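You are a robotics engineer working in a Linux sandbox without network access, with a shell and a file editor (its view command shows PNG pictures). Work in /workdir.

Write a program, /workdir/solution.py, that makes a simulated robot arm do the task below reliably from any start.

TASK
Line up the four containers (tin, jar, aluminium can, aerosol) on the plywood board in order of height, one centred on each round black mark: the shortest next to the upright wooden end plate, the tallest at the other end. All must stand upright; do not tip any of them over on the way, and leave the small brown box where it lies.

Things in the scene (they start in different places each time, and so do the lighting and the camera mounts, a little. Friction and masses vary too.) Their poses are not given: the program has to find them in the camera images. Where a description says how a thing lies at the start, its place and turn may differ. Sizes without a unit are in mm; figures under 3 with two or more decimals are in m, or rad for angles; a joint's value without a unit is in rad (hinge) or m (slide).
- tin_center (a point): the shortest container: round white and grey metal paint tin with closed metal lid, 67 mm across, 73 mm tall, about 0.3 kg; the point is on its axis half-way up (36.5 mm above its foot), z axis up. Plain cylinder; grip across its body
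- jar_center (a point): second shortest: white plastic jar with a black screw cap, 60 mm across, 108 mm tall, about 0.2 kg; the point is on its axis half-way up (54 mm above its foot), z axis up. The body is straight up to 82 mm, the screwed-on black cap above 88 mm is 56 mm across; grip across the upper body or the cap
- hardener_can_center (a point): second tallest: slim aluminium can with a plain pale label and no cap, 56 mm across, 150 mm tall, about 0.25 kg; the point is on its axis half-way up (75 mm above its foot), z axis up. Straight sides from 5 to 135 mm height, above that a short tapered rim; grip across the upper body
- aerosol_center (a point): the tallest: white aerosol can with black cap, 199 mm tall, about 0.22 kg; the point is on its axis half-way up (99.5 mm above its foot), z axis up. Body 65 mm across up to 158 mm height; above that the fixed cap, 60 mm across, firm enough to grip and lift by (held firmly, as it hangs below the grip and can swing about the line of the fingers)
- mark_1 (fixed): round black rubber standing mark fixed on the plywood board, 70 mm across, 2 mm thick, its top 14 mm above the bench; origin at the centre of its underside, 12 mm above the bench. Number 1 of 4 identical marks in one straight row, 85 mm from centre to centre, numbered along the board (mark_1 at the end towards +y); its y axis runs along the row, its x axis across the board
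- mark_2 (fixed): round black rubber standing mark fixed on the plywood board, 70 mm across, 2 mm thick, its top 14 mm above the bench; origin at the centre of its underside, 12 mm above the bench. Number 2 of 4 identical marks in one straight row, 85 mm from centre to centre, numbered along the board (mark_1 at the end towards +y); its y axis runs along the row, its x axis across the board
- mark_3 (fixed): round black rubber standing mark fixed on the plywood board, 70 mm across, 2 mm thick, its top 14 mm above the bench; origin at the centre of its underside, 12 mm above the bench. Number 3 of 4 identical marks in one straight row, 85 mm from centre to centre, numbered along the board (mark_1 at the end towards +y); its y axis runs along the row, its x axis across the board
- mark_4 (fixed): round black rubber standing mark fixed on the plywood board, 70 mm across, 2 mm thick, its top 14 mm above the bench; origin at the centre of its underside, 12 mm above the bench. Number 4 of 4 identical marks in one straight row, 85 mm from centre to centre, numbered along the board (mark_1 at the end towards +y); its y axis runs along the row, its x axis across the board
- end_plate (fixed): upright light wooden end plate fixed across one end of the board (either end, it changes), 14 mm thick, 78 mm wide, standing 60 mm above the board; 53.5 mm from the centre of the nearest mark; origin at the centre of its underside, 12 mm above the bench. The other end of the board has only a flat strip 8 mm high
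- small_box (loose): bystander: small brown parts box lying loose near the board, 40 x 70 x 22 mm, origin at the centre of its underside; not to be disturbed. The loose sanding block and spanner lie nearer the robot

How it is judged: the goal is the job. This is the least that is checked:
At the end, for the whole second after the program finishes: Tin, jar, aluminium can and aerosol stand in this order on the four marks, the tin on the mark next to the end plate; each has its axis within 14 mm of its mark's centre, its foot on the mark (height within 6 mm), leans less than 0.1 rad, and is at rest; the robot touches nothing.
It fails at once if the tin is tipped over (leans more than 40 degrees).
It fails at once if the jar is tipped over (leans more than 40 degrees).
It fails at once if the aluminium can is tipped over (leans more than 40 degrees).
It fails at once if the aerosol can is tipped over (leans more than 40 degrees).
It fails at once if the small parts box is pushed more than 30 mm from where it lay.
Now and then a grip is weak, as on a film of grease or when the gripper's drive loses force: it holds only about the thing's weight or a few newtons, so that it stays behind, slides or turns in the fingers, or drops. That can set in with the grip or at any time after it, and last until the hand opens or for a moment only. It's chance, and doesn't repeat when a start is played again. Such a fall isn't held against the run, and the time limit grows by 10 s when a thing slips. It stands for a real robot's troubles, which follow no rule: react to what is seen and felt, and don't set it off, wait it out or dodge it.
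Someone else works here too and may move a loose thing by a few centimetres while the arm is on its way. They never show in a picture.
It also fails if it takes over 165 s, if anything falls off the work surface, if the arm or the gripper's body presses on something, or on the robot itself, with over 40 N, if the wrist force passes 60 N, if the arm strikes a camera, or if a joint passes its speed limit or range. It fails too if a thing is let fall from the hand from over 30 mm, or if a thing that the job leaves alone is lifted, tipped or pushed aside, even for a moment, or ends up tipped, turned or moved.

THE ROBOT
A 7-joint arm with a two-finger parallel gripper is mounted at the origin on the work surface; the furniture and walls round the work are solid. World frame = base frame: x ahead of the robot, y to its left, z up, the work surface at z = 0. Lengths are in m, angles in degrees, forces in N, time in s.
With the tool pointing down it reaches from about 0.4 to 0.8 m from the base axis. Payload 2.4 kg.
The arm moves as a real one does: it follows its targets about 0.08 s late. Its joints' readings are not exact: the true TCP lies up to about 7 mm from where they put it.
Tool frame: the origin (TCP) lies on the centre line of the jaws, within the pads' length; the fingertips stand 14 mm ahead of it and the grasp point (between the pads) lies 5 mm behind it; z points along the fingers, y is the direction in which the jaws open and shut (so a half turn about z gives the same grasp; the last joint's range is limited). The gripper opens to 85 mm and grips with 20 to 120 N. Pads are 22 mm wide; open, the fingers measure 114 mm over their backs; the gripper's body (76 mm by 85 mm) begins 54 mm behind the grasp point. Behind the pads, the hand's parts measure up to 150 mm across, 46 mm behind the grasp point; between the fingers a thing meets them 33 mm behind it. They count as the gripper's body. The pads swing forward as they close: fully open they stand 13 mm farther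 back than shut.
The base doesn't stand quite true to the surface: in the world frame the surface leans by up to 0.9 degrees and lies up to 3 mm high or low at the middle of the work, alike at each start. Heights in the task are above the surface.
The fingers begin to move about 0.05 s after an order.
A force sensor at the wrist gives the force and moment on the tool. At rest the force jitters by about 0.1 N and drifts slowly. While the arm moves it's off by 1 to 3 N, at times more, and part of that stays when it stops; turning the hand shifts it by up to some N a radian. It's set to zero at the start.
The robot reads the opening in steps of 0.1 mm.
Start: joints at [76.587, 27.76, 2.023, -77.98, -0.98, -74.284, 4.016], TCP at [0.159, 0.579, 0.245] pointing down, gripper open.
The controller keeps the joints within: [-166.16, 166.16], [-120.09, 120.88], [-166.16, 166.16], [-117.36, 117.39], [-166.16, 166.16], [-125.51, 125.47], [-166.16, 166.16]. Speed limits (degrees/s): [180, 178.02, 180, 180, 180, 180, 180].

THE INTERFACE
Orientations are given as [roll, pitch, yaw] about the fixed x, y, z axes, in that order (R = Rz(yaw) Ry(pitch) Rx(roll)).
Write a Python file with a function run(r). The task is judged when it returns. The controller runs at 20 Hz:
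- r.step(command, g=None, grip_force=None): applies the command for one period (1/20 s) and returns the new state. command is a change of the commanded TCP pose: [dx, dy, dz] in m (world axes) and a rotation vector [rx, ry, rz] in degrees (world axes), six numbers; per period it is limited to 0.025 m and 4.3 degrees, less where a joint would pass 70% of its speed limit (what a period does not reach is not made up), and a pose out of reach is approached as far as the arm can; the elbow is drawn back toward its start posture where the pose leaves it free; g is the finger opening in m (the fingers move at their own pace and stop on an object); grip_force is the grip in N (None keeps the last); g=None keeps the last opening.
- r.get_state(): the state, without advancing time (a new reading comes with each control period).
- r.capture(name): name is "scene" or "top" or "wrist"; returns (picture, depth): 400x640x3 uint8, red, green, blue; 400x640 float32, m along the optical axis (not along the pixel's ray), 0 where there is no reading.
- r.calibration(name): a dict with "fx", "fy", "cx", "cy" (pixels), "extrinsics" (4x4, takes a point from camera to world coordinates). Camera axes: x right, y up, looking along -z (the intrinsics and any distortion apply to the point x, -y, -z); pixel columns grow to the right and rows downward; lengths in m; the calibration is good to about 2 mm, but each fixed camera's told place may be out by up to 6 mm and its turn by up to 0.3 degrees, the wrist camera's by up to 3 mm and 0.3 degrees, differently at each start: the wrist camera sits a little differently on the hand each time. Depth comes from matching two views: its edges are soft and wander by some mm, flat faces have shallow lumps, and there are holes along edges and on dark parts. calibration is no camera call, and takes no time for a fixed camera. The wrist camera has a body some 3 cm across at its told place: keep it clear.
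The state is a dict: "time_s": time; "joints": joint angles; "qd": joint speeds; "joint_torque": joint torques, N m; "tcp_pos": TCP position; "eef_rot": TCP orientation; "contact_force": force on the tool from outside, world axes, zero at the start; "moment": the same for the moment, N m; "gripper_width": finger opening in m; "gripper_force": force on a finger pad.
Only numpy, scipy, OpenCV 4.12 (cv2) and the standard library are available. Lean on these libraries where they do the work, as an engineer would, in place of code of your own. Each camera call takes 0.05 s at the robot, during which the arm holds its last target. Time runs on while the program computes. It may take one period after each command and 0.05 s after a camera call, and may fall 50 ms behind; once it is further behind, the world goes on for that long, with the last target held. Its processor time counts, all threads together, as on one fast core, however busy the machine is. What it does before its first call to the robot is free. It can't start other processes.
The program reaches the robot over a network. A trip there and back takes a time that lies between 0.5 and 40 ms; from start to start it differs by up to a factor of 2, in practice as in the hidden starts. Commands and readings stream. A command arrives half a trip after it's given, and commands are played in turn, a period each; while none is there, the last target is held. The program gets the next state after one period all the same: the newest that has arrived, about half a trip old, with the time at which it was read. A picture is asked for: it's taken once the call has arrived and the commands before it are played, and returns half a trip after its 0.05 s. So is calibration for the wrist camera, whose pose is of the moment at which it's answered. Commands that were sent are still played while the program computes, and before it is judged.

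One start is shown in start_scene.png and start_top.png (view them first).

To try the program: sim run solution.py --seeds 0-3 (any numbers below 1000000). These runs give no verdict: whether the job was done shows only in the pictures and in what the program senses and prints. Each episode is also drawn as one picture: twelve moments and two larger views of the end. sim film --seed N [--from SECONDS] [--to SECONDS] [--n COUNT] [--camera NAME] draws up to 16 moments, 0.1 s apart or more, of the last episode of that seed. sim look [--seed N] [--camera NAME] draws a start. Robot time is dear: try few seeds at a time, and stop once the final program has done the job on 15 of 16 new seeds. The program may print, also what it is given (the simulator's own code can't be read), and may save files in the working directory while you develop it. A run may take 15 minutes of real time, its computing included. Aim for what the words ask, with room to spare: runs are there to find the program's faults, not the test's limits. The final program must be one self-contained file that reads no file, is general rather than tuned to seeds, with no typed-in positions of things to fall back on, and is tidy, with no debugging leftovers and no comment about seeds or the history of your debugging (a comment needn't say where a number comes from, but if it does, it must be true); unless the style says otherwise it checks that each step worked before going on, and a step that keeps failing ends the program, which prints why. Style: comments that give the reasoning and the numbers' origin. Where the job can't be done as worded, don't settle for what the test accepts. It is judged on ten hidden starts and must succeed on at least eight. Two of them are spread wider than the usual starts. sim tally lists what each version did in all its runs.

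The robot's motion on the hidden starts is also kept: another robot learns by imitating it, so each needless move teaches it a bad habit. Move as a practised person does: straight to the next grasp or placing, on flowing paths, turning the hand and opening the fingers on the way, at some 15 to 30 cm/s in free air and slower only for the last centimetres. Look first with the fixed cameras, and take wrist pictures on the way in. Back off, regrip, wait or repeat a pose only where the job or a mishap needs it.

View /workdir/start_scene.png

View /workdir/start_top.png

```bash
cd /workdir; ls -la; sim --help; sim run --help; sim look --help; sim film --help; nproc; python3 -c "import numpy, scipy, cv2; print(numpy.__version__, scipy.__version__, cv2.__version__)"
```

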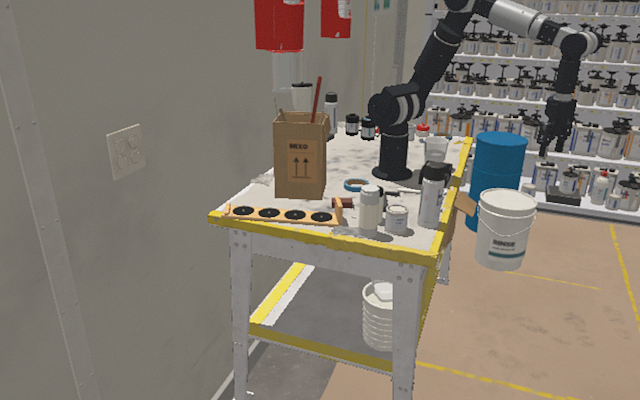

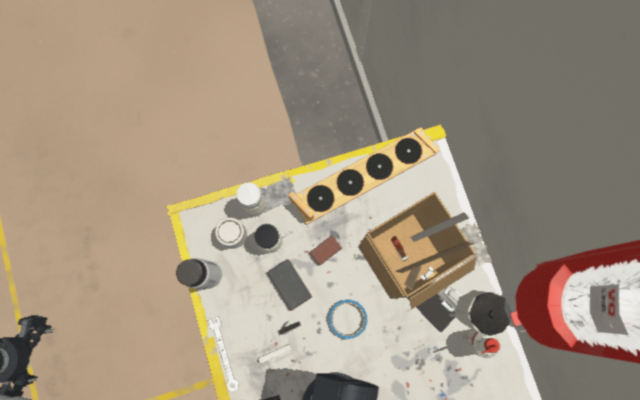

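```text
total 696
drwxr-xr-x  3 agent agent   4096 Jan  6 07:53 .
drwxr-xr-x 23 root  root    4096 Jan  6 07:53 ..
drwxr-xr-x  2 agent agent   4096 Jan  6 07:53 pics
-rw-r--r--  1 agent agent 396068 Jan  1  1970 start_scene.png
-rw-r--r--  1 agent agent 303035 Jan  1  1970 start_top.png
usage: sim [-h] {run,look,film,tally} ...

positional arguments:
  {run,look,film,tally}

options:
  -h, --help            show this help message and exit
usage: sim run [-h] [--seeds SEEDS] [--film] program

positional arguments:
  program

options:
  -h, --help     show this help message and exit
  --seeds SEEDS
  --film
usage: sim look [-h] [--seed SEED] [--camera CAMERA]

options:
  -h, --help       show this help message and exit
  --seed SEED
  --camera CAMERA
usage: sim film [-h] [--seed SEED] [--from START] [--to STOP] [--n N]
                [--camera CAMERA]

options:
  -h, --help       show this help message and exit
  --seed SEED
  --from START
  --to STOP
  --n N
  --camera CAMERA
4
2.3.5 1.16.1 4.12.0
```

```bash
cd /workdir; mkdir -p data; cat > grab.py <<'E'
import numpy as np, pickle, os, time
def run(r):
    d={'state':r.get_state()}
    for n in ('top','scene','wrist'):
        d[n]=(r.capture(n), r.calibration(n))
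    d['top2']=r.capture('top')
    k=len(os.listdir('/workdir/data'))
    pickle.dump(d,open('/workdir/data/g%02d.pkl'%k,'wb'))
    print(k,d['state'],[d[n][1] for n in ('top','scene','wrist')] if k==0 else '')
E
time sim run grab.py --seeds 0-7; ls data pics
```

```text
seed 0: ran (1.64 s)
  peaks (forces smoothed over 0.04 s; joint_speed as a share of its limit): {'wrist_N': 0.03, 'joint_speed': 0.0}
  printed:
    2 {'time_s': 0.0, 'joints': array([ 76.58881008,  27.7609248 ,   2.02725717, -77.98273659,
            -0.97432357, -74.2840888 ,   4.01660958]), 'qd': array([-1.39837550e-01, -5.95557899e-02, -9.57171929e-02,  6.54410514e-05,
            7.76365392e-02,  2.30878723e-01,  4.41121047e-02]), 'joint_torque': array([-4.54299179e-01, -3.94061166e+01, -1.77931333e+00,  1.65903001e+01,
           -6.57534053e-01, -6.98813743e-03,  2.81074514e-02]), 'tcp_pos': array([0.15865615, 0.57859681, 0.24521968]), 'eef_rot': array([-1.79994502e+02,  1.11856716e-02,  7.46653071e+01]), 'contact_force': array([0., 0., 0.]), 'moment': array([-0.00405777, -0.00262471, -0.00610352]), 'gripper_force': 0.0, 'gripper_width': 0.085384} 
seed 1: ran (1.65 s)
  peaks (forces smoothed over 0.04 s; joint_speed as a share of its limit): {'wrist_N': 0.03, 'joint_speed': 0.0}
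  printed:
    1 {'time_s': 0.0, 'joints': array([ 76.58891792,  27.76102363,   2.02710677, -77.98284394,
            -0.9742931 , -74.28380354,   4.01639641]), 'qd': array([-0.11986405, -0.00883026,  0.16487588,  0.11822768,  0.09478192,
            0.12720068,  0.08324383]), 'joint_torque': array([-4.50200567e-01, -3.93756191e+01, -1.76465204e+00,  1.66266040e+01,
           -6.30367210e-01,  4.72506385e-03,  2.76299416e-02]), 'tcp_pos': array([0.15865635, 0.57859726, 0.24521801]), 'eef_rot': array([-1.79994533e+02,  1.11066553e-02,  7.46654885e+01]), 'contact_force': array([0., 0., 0.]), 'moment': array([ 0.00602302, -0.01378039,  0.00407707]), 'gripper_force': 0.0, 'gripper_width': 0.085384} 
seed 2: ran (1.62 s)
  peaks (forces smoothed over 0.04 s; joint_speed as a share of its limit): {'wrist_N': 0.03, 'joint_speed': 0.0}
  printed:
    3 {'time_s': 0.0, 'joints': array([ 76.58906309,  27.76102733,   2.02717613, -77.98274665,
            -0.97441043, -74.28371702,   4.01646828]), 'qd': array([ 0.0818956 ,  0.04566672,  0.09925738, -0.09951154,  0.07792057,
            0.05750715,  0.04102231]), 'joint_torque': array([-4.54849366e-01, -3.94036124e+01, -1.81023306e+00,  1.65899674e+01,
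           -6.49178920e-01, -4.91831116e-03, -4.88048592e-03]), 'tcp_pos': array([0.1586551 , 0.57859895, 0.24521867]), 'eef_rot': array([-1.79994602e+02,  1.09202033e-02,  7.46656534e+01]), 'contact_force': array([0., 0., 0.]), 'moment': array([ 0.00151688,  0.00791364, -0.00431007]), 'gripper_force': 0.0, 'gripper_width': 0.085384} 
seed 3: ran (1.67 s)
  peaks (forces smoothed over 0.04 s; joint_speed as a share of its limit): {'wrist_N': 0.03, 'joint_speed': 0.0}
  printed:
    0 {'time_s': 0.0, 'joints': array([ 76.58895849,  27.76100792,   2.02706842, -77.9827589 ,
            -0.97414795, -74.28386037,   4.01650229]), 'qd': array([ 0.01059853,  0.072624  , -0.00955212, -0.06770954,  0.01174636,
           -0.05958492,  0.02321017]), 'joint_torque': array([-4.23886389e-01, -3.93905889e+01, -1.79431062e+00,  1.65621154e+01,
           -6.49971801e-01,  1.27832403e-02,  3.39949136e-02]), 'tcp_pos': array([0.15865563, 0.57859766, 0.24521867]), 'eef_rot': array([-1.79994410e+02,  1.10719090e-02,  7.46653486e+01]), 'contact_force': array([0., 0., 0.]), 'moment': array([-0.00400858, -0.00557265, -0.00852155]), 'gripper_force': 0.0, 'gripper_width': 0.085384} [{'fx': 568.0414557214677, 'fy': 568.0414557214677, 'cx': 320.2740112509934, 'cy': 190.4531044109684, 'extrinsics': array([[-0.01242156,  0.9855061 , -0.16918459,  0.25989249],
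           [-0.99979602, -0.01493567, -0.01359562,  0.00830318],
           [-0.01592545,  0.16898121,  0.9854906 ,  1.39768913],
           [ 0.        ,  0.        ,  0.        ,  1.        ]])}, {'fx': 486.6106149623461, 'fy': 486.6106149623461, 'cx': 322.01980004498273, 'cy': 193.88955052725439, 'extrinsics': array([[-0.56230775, -0.30740253,  0.76766769,  1.63693795],
           [ 0.82626707, -0.2459756 ,  0.50673339,  0.79134733],
           [ 0.03305639,  0.91923865,  0.39231058,  0.68051581],
           [ 0.        ,  0.        ,  0.        ,  1.        ]])}, {'fx': 351.05401398082967, 'fy': 351.05401398082967, 'cx': 323.77885651974157, 'cy': 197.55809641344277, 'extrinsics': array([[ 9.64433297e-01,  2.50817728e-01,  8.34199235e-02,
             1.65748887e-01],
           [-2.64325756e-01,  9.15808988e-01,  3.02366983e-01,
             6.59544546e-01],
           [-5.57716089e-04, -3.13662820e-01,  9.49534267e-01,
             3.73527104e-01],
           [ 0.00000000e+00,  0.00000000e+00,  0.00000000e+00,
             1.00000000e+00]])}]
seed 4: ran (1.64 s)
  peaks (forces smoothed over 0.04 s; joint_speed as a share of its limit): {'wrist_N': 0.03, 'joint_speed': 0.0}
  printed:
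    4 {'time_s': 0.0, 'joints': array([ 76.58894334,  27.76102818,   2.02714568, -77.98267243,
            -0.9742706 , -74.28386772,   4.01626826]), 'qd': array([-0.04274091, -0.06364247, -0.04530361,  0.03227878,  0.06413204,
           -0.00383825,  0.02285603]), 'joint_torque': array([-4.43904786e-01, -3.94282942e+01, -1.80545542e+00,  1.65955603e+01,
           -6.63845521e-01,  3.52311113e-02, -1.22685170e-02]), 'tcp_pos': array([0.15865584, 0.57859836, 0.24521909]), 'eef_rot': array([-1.79994487e+02,  1.10061881e-02,  7.46656676e+01]), 'contact_force': array([0., 0., 0.]), 'moment': array([ 0.01582807, -0.01136838,  0.01699754]), 'gripper_force': 0.0, 'gripper_width': 0.085384} 
seed 5: ran (1.68 s)
  peaks (forces smoothed over 0.04 s; joint_speed as a share of its limit): {'wrist_N': 0.03, 'joint_speed': 0.0}
  printed:
    5 {'time_s': 0.0, 'joints': array([ 76.58896661,  27.76091382,   2.02711764, -77.98292337,
            -0.97425012, -74.28400323,   4.01623559]), 'qd': array([-0.07024399, -0.1240635 ,  0.05893797, -0.0020638 ,  0.07195264,
           -0.14874664, -0.05633592]), 'joint_torque': array([-4.31184328e-01, -3.94357015e+01, -1.77750392e+00,  1.65480776e+01,
           -6.69348879e-01, -1.24923317e-02,  4.05530462e-02]), 'tcp_pos': array([0.15865523, 0.57859593, 0.24521858]), 'eef_rot': array([-1.79994502e+02,  1.12783870e-02,  7.46656973e+01]), 'contact_force': array([0., 0., 0.]), 'moment': array([-0.00133765,  0.00358048,  0.00573954]), 'gripper_force': 0.0, 'gripper_width': 0.085384} 
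seed 6: ran (1.69 s)
  peaks (forces smoothed over 0.04 s; joint_speed as a share of its limit): {'wrist_N': 0.03, 'joint_speed': 0.0}
  printed:
    6 {'time_s': 0.0, 'joints': array([ 76.58880039,  27.76089611,   2.02711374, -77.98280517,
            -0.97444627, -74.28373563,   4.01642219]), 'qd': array([ 0.00575488, -0.07433517, -0.0261843 ,  0.04238185,  0.03954647,
           -0.01218317,  0.03579112]), 'joint_torque': array([-4.18041371e-01, -3.93771994e+01, -1.77801180e+00,  1.65957711e+01,
           -6.82824975e-01,  1.07143337e-02,  6.33713704e-03]), 'tcp_pos': array([0.15865838, 0.57859751, 0.24521972]), 'eef_rot': array([-1.79994666e+02,  1.08626442e-02,  7.46653922e+01]), 'contact_force': array([0., 0., 0.]), 'moment': array([0.00696346, 0.00253408, 0.0032297 ]), 'gripper_force': 0.0, 'gripper_width': 0.085384} 
seed 7: ran (1.68 s)
  peaks (forces smoothed over 0.04 s; joint_speed as a share of its limit): {'wrist_N': 0.03, 'joint_speed': 0.0}
  printed:
    7 {'time_s': 0.0, 'joints': array([ 76.58883991,  27.76103185,   2.02709076, -77.98296478,
            -0.97426973, -74.2839683 ,   4.01641652]), 'qd': array([ 0.00293355,  0.00900183,  0.12949182, -0.07821409,  0.06207905,
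            0.07695864, -0.02829302]), 'joint_torque': array([-3.91721203e-01, -3.94247596e+01, -1.82873395e+00,  1.66239933e+01,
           -6.66087874e-01, -3.97761270e-02,  3.03489578e-02]), 'tcp_pos': array([0.15865681, 0.57859531, 0.24521709]), 'eef_rot': array([-1.79994538e+02,  1.14011209e-02,  7.46653719e+01]), 'contact_force': array([0., 0., 0.]), 'moment': array([-0.00850012,  0.0056924 ,  0.01542107]), 'gripper_force': 0.0, 'gripper_width': 0.085384} 
8 run
data:
g00.pkl
g01.pkl
g02.pkl
g03.pkl
g04.pkl
g05.pkl
g06.pkl
g07.pkl

pics:

real	0m15.030s
user	0m0.028s
sys	0m0.004s
```

```bash
cd /workdir; cat > viz.py <<'E'
import numpy as np, pickle, cv2
def cloud(depth,c):
    v,u=np.mgrid[:400,:640]
    P=np.stack([(u-c['cx'])/c['fx']*depth,-(v-c['cy'])/c['fy']*depth,-depth],-1)
    T=c['extrinsics']; return P@T[:3,:3].T+T[:3,3]
if __name__=='__main__':
  rows=[]
  for k in range(8):
    d=pickle.load(open('data/g%02d.pkl'%k,'rb'))
    (im,dp),c=d['top']; P=cloud(dp,c)
    h=cv2.applyColorMap(np.clip((P[...,2]+.02)/.3*255,0,255).astype('u1'),cv2.COLORMAP_TURBO); h[dp==0]=0
    rows.append(np.hstack([im[100:,130:560,::-1],h[100:,130:560]]))
    print(k,c.keys(),c['extrinsics'][:3,3],d['scene'][1]['extrinsics'][:3,3])
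  cv2.imwrite('a.png',np.vstack([np.hstack(rows[i:i+2]) for i in (0,2,4,6)]))
  rows=[]
  for k in range(4):
    d=pickle.load(open('data/g%02d.pkl'%k,'rb'))
    (im,dp),c=d['scene']; P=cloud(dp,c)
    h=cv2.applyColorMap(np.clip((P[...,2]+.02)/.3*255,0,255).astype('u1'),cv2.COLORMAP_TURBO); h[dp==0]=0
    rows.append(np.hstack([cv2.resize(x,None,fx=2,fy=2) for x in (im[60:270,180:500,::-1],h[60:270,180:500])]+[cv2.resize(d['wrist'][0][0][...,::-1],(640,420))]))
  cv2.imwrite('b.png',np.vstack(rows))
E
python3 viz.py
```

View /workdir/a.png

View /workdir/b.png

```text
0 dict_keys(['fx', 'fy', 'cx', 'cy', 'extrinsics']) [0.25989249 0.00830318 1.39768913] [1.63693795 0.79134733 0.68051581]
1 dict_keys(['fx', 'fy', 'cx', 'cy', 'extrinsics']) [0.25810934 0.01651506 1.37401037] [1.64810879 0.79846837 0.67028311]
2 dict_keys(['fx', 'fy', 'cx', 'cy', 'extrinsics']) [0.25838304 0.02715567 1.37860877] [1.6319082  0.78011305 0.66758973]
3 dict_keys(['fx', 'fy', 'cx', 'cy', 'extrinsics']) [0.24469901 0.00867241 1.40294395] [1.62733797 0.77971826 0.67622884]
4 dict_keys(['fx', 'fy', 'cx', 'cy', 'extrinsics']) [0.26026177 0.01475947 1.37056471] [1.64355244 0.80203051 0.69202997]
5 dict_keys(['fx', 'fy', 'cx', 'cy', 'extrinsics']) [0.23501234 0.0146122  1.40085252] [1.63882614 0.80775762 0.66908507]
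6 dict_keys(['fx', 'fy', 'cx', 'cy', 'extrinsics']) [ 0.24280067 -0.00411974  1.40145898] [1.64991377 0.80770613 0.6930478 ]
7 dict_keys(['fx', 'fy', 'cx', 'cy', 'extrinsics']) [0.25939373 0.0254763  1.37081565] [1.61794558 0.78681372 0.66477033]
```

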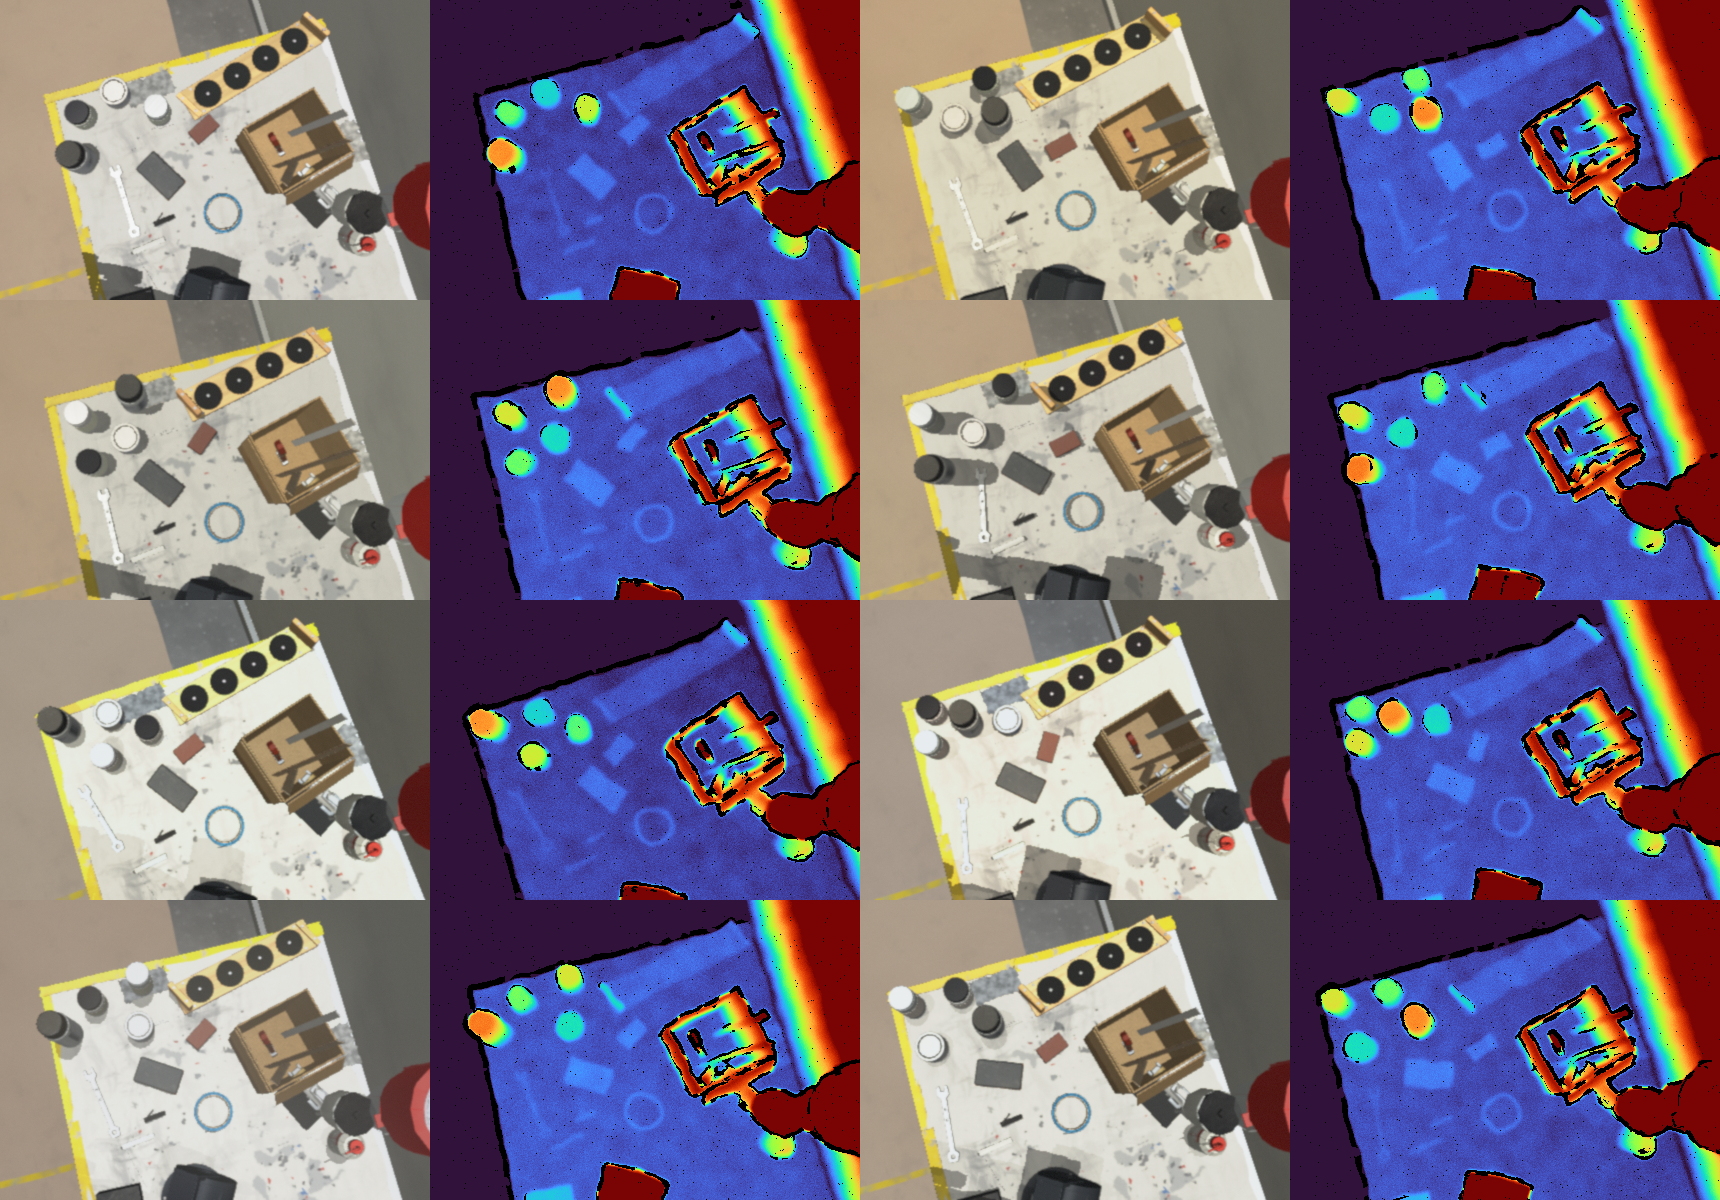

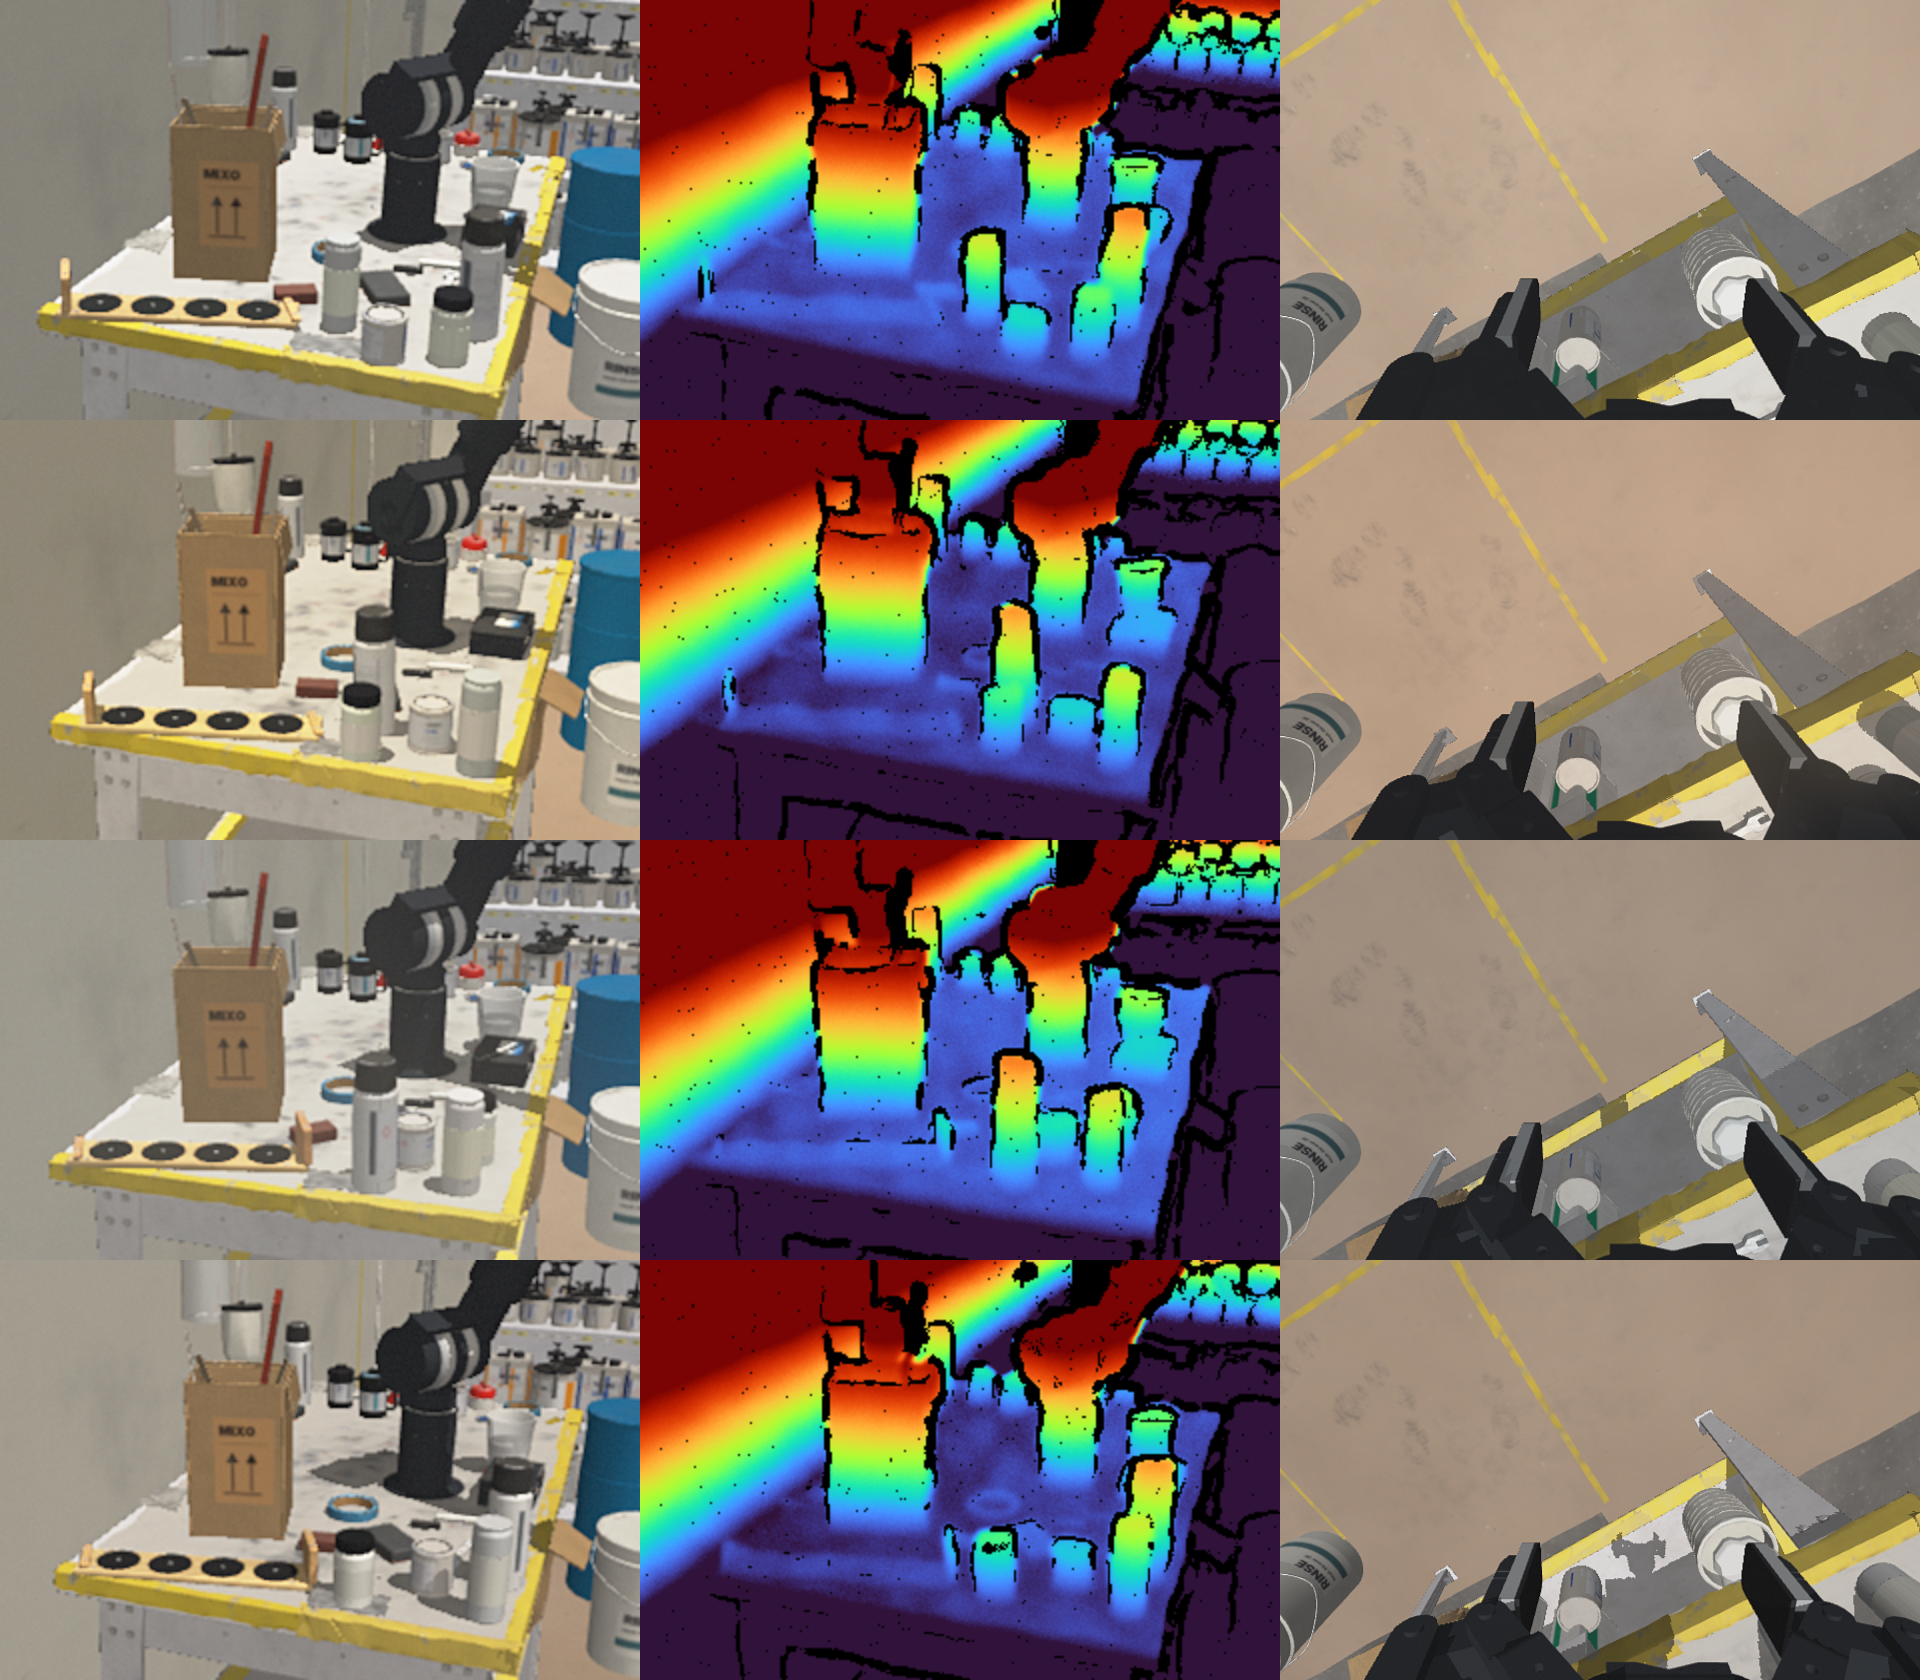

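```bash
cd /workdir; cat > v2.py <<'E'
from viz import *
import matplotlib; matplotlib.use('Agg'); import matplotlib.pyplot as plt
f,ax=plt.subplots(2,2,figsize=(18,16))
for j,k in enumerate((0,2)):
    d=pickle.load(open('data/g%02d.pkl'%k,'rb'))
    for i,n in enumerate(('top','scene')):
        (im,dp),c=d[n]; P=cloud(dp,c)[dp>0]
        P=P[(P[:,2]>-.03)&(P[:,2]<.8)]; P=P[np.argsort(P[:,2])]
        s=ax[j,i].scatter(P[:,1],P[:,0],c=P[:,2],s=3,cmap='turbo',vmin=0,vmax=.6); ax[j,i].set_xlim(.45,-.55); ax[j,i].set_ylim(-.1,.9); ax[j,i].grid(); ax[j,i].set_aspect(1)
plt.colorbar(s);plt.tight_layout();plt.savefig('a.png',dpi=90)
E
python3 v2.py
```

View /workdir/a.png

```text
Traceback (most recent call last):
  File "/workdir/v2.py", line 2, in <module>
    import matplotlib; matplotlib.use('Agg'); import matplotlib.pyplot as plt
    ^^^^^^^^^^^^^^^^^
ModuleNotFoundError: No module named 'matplotlib'
```

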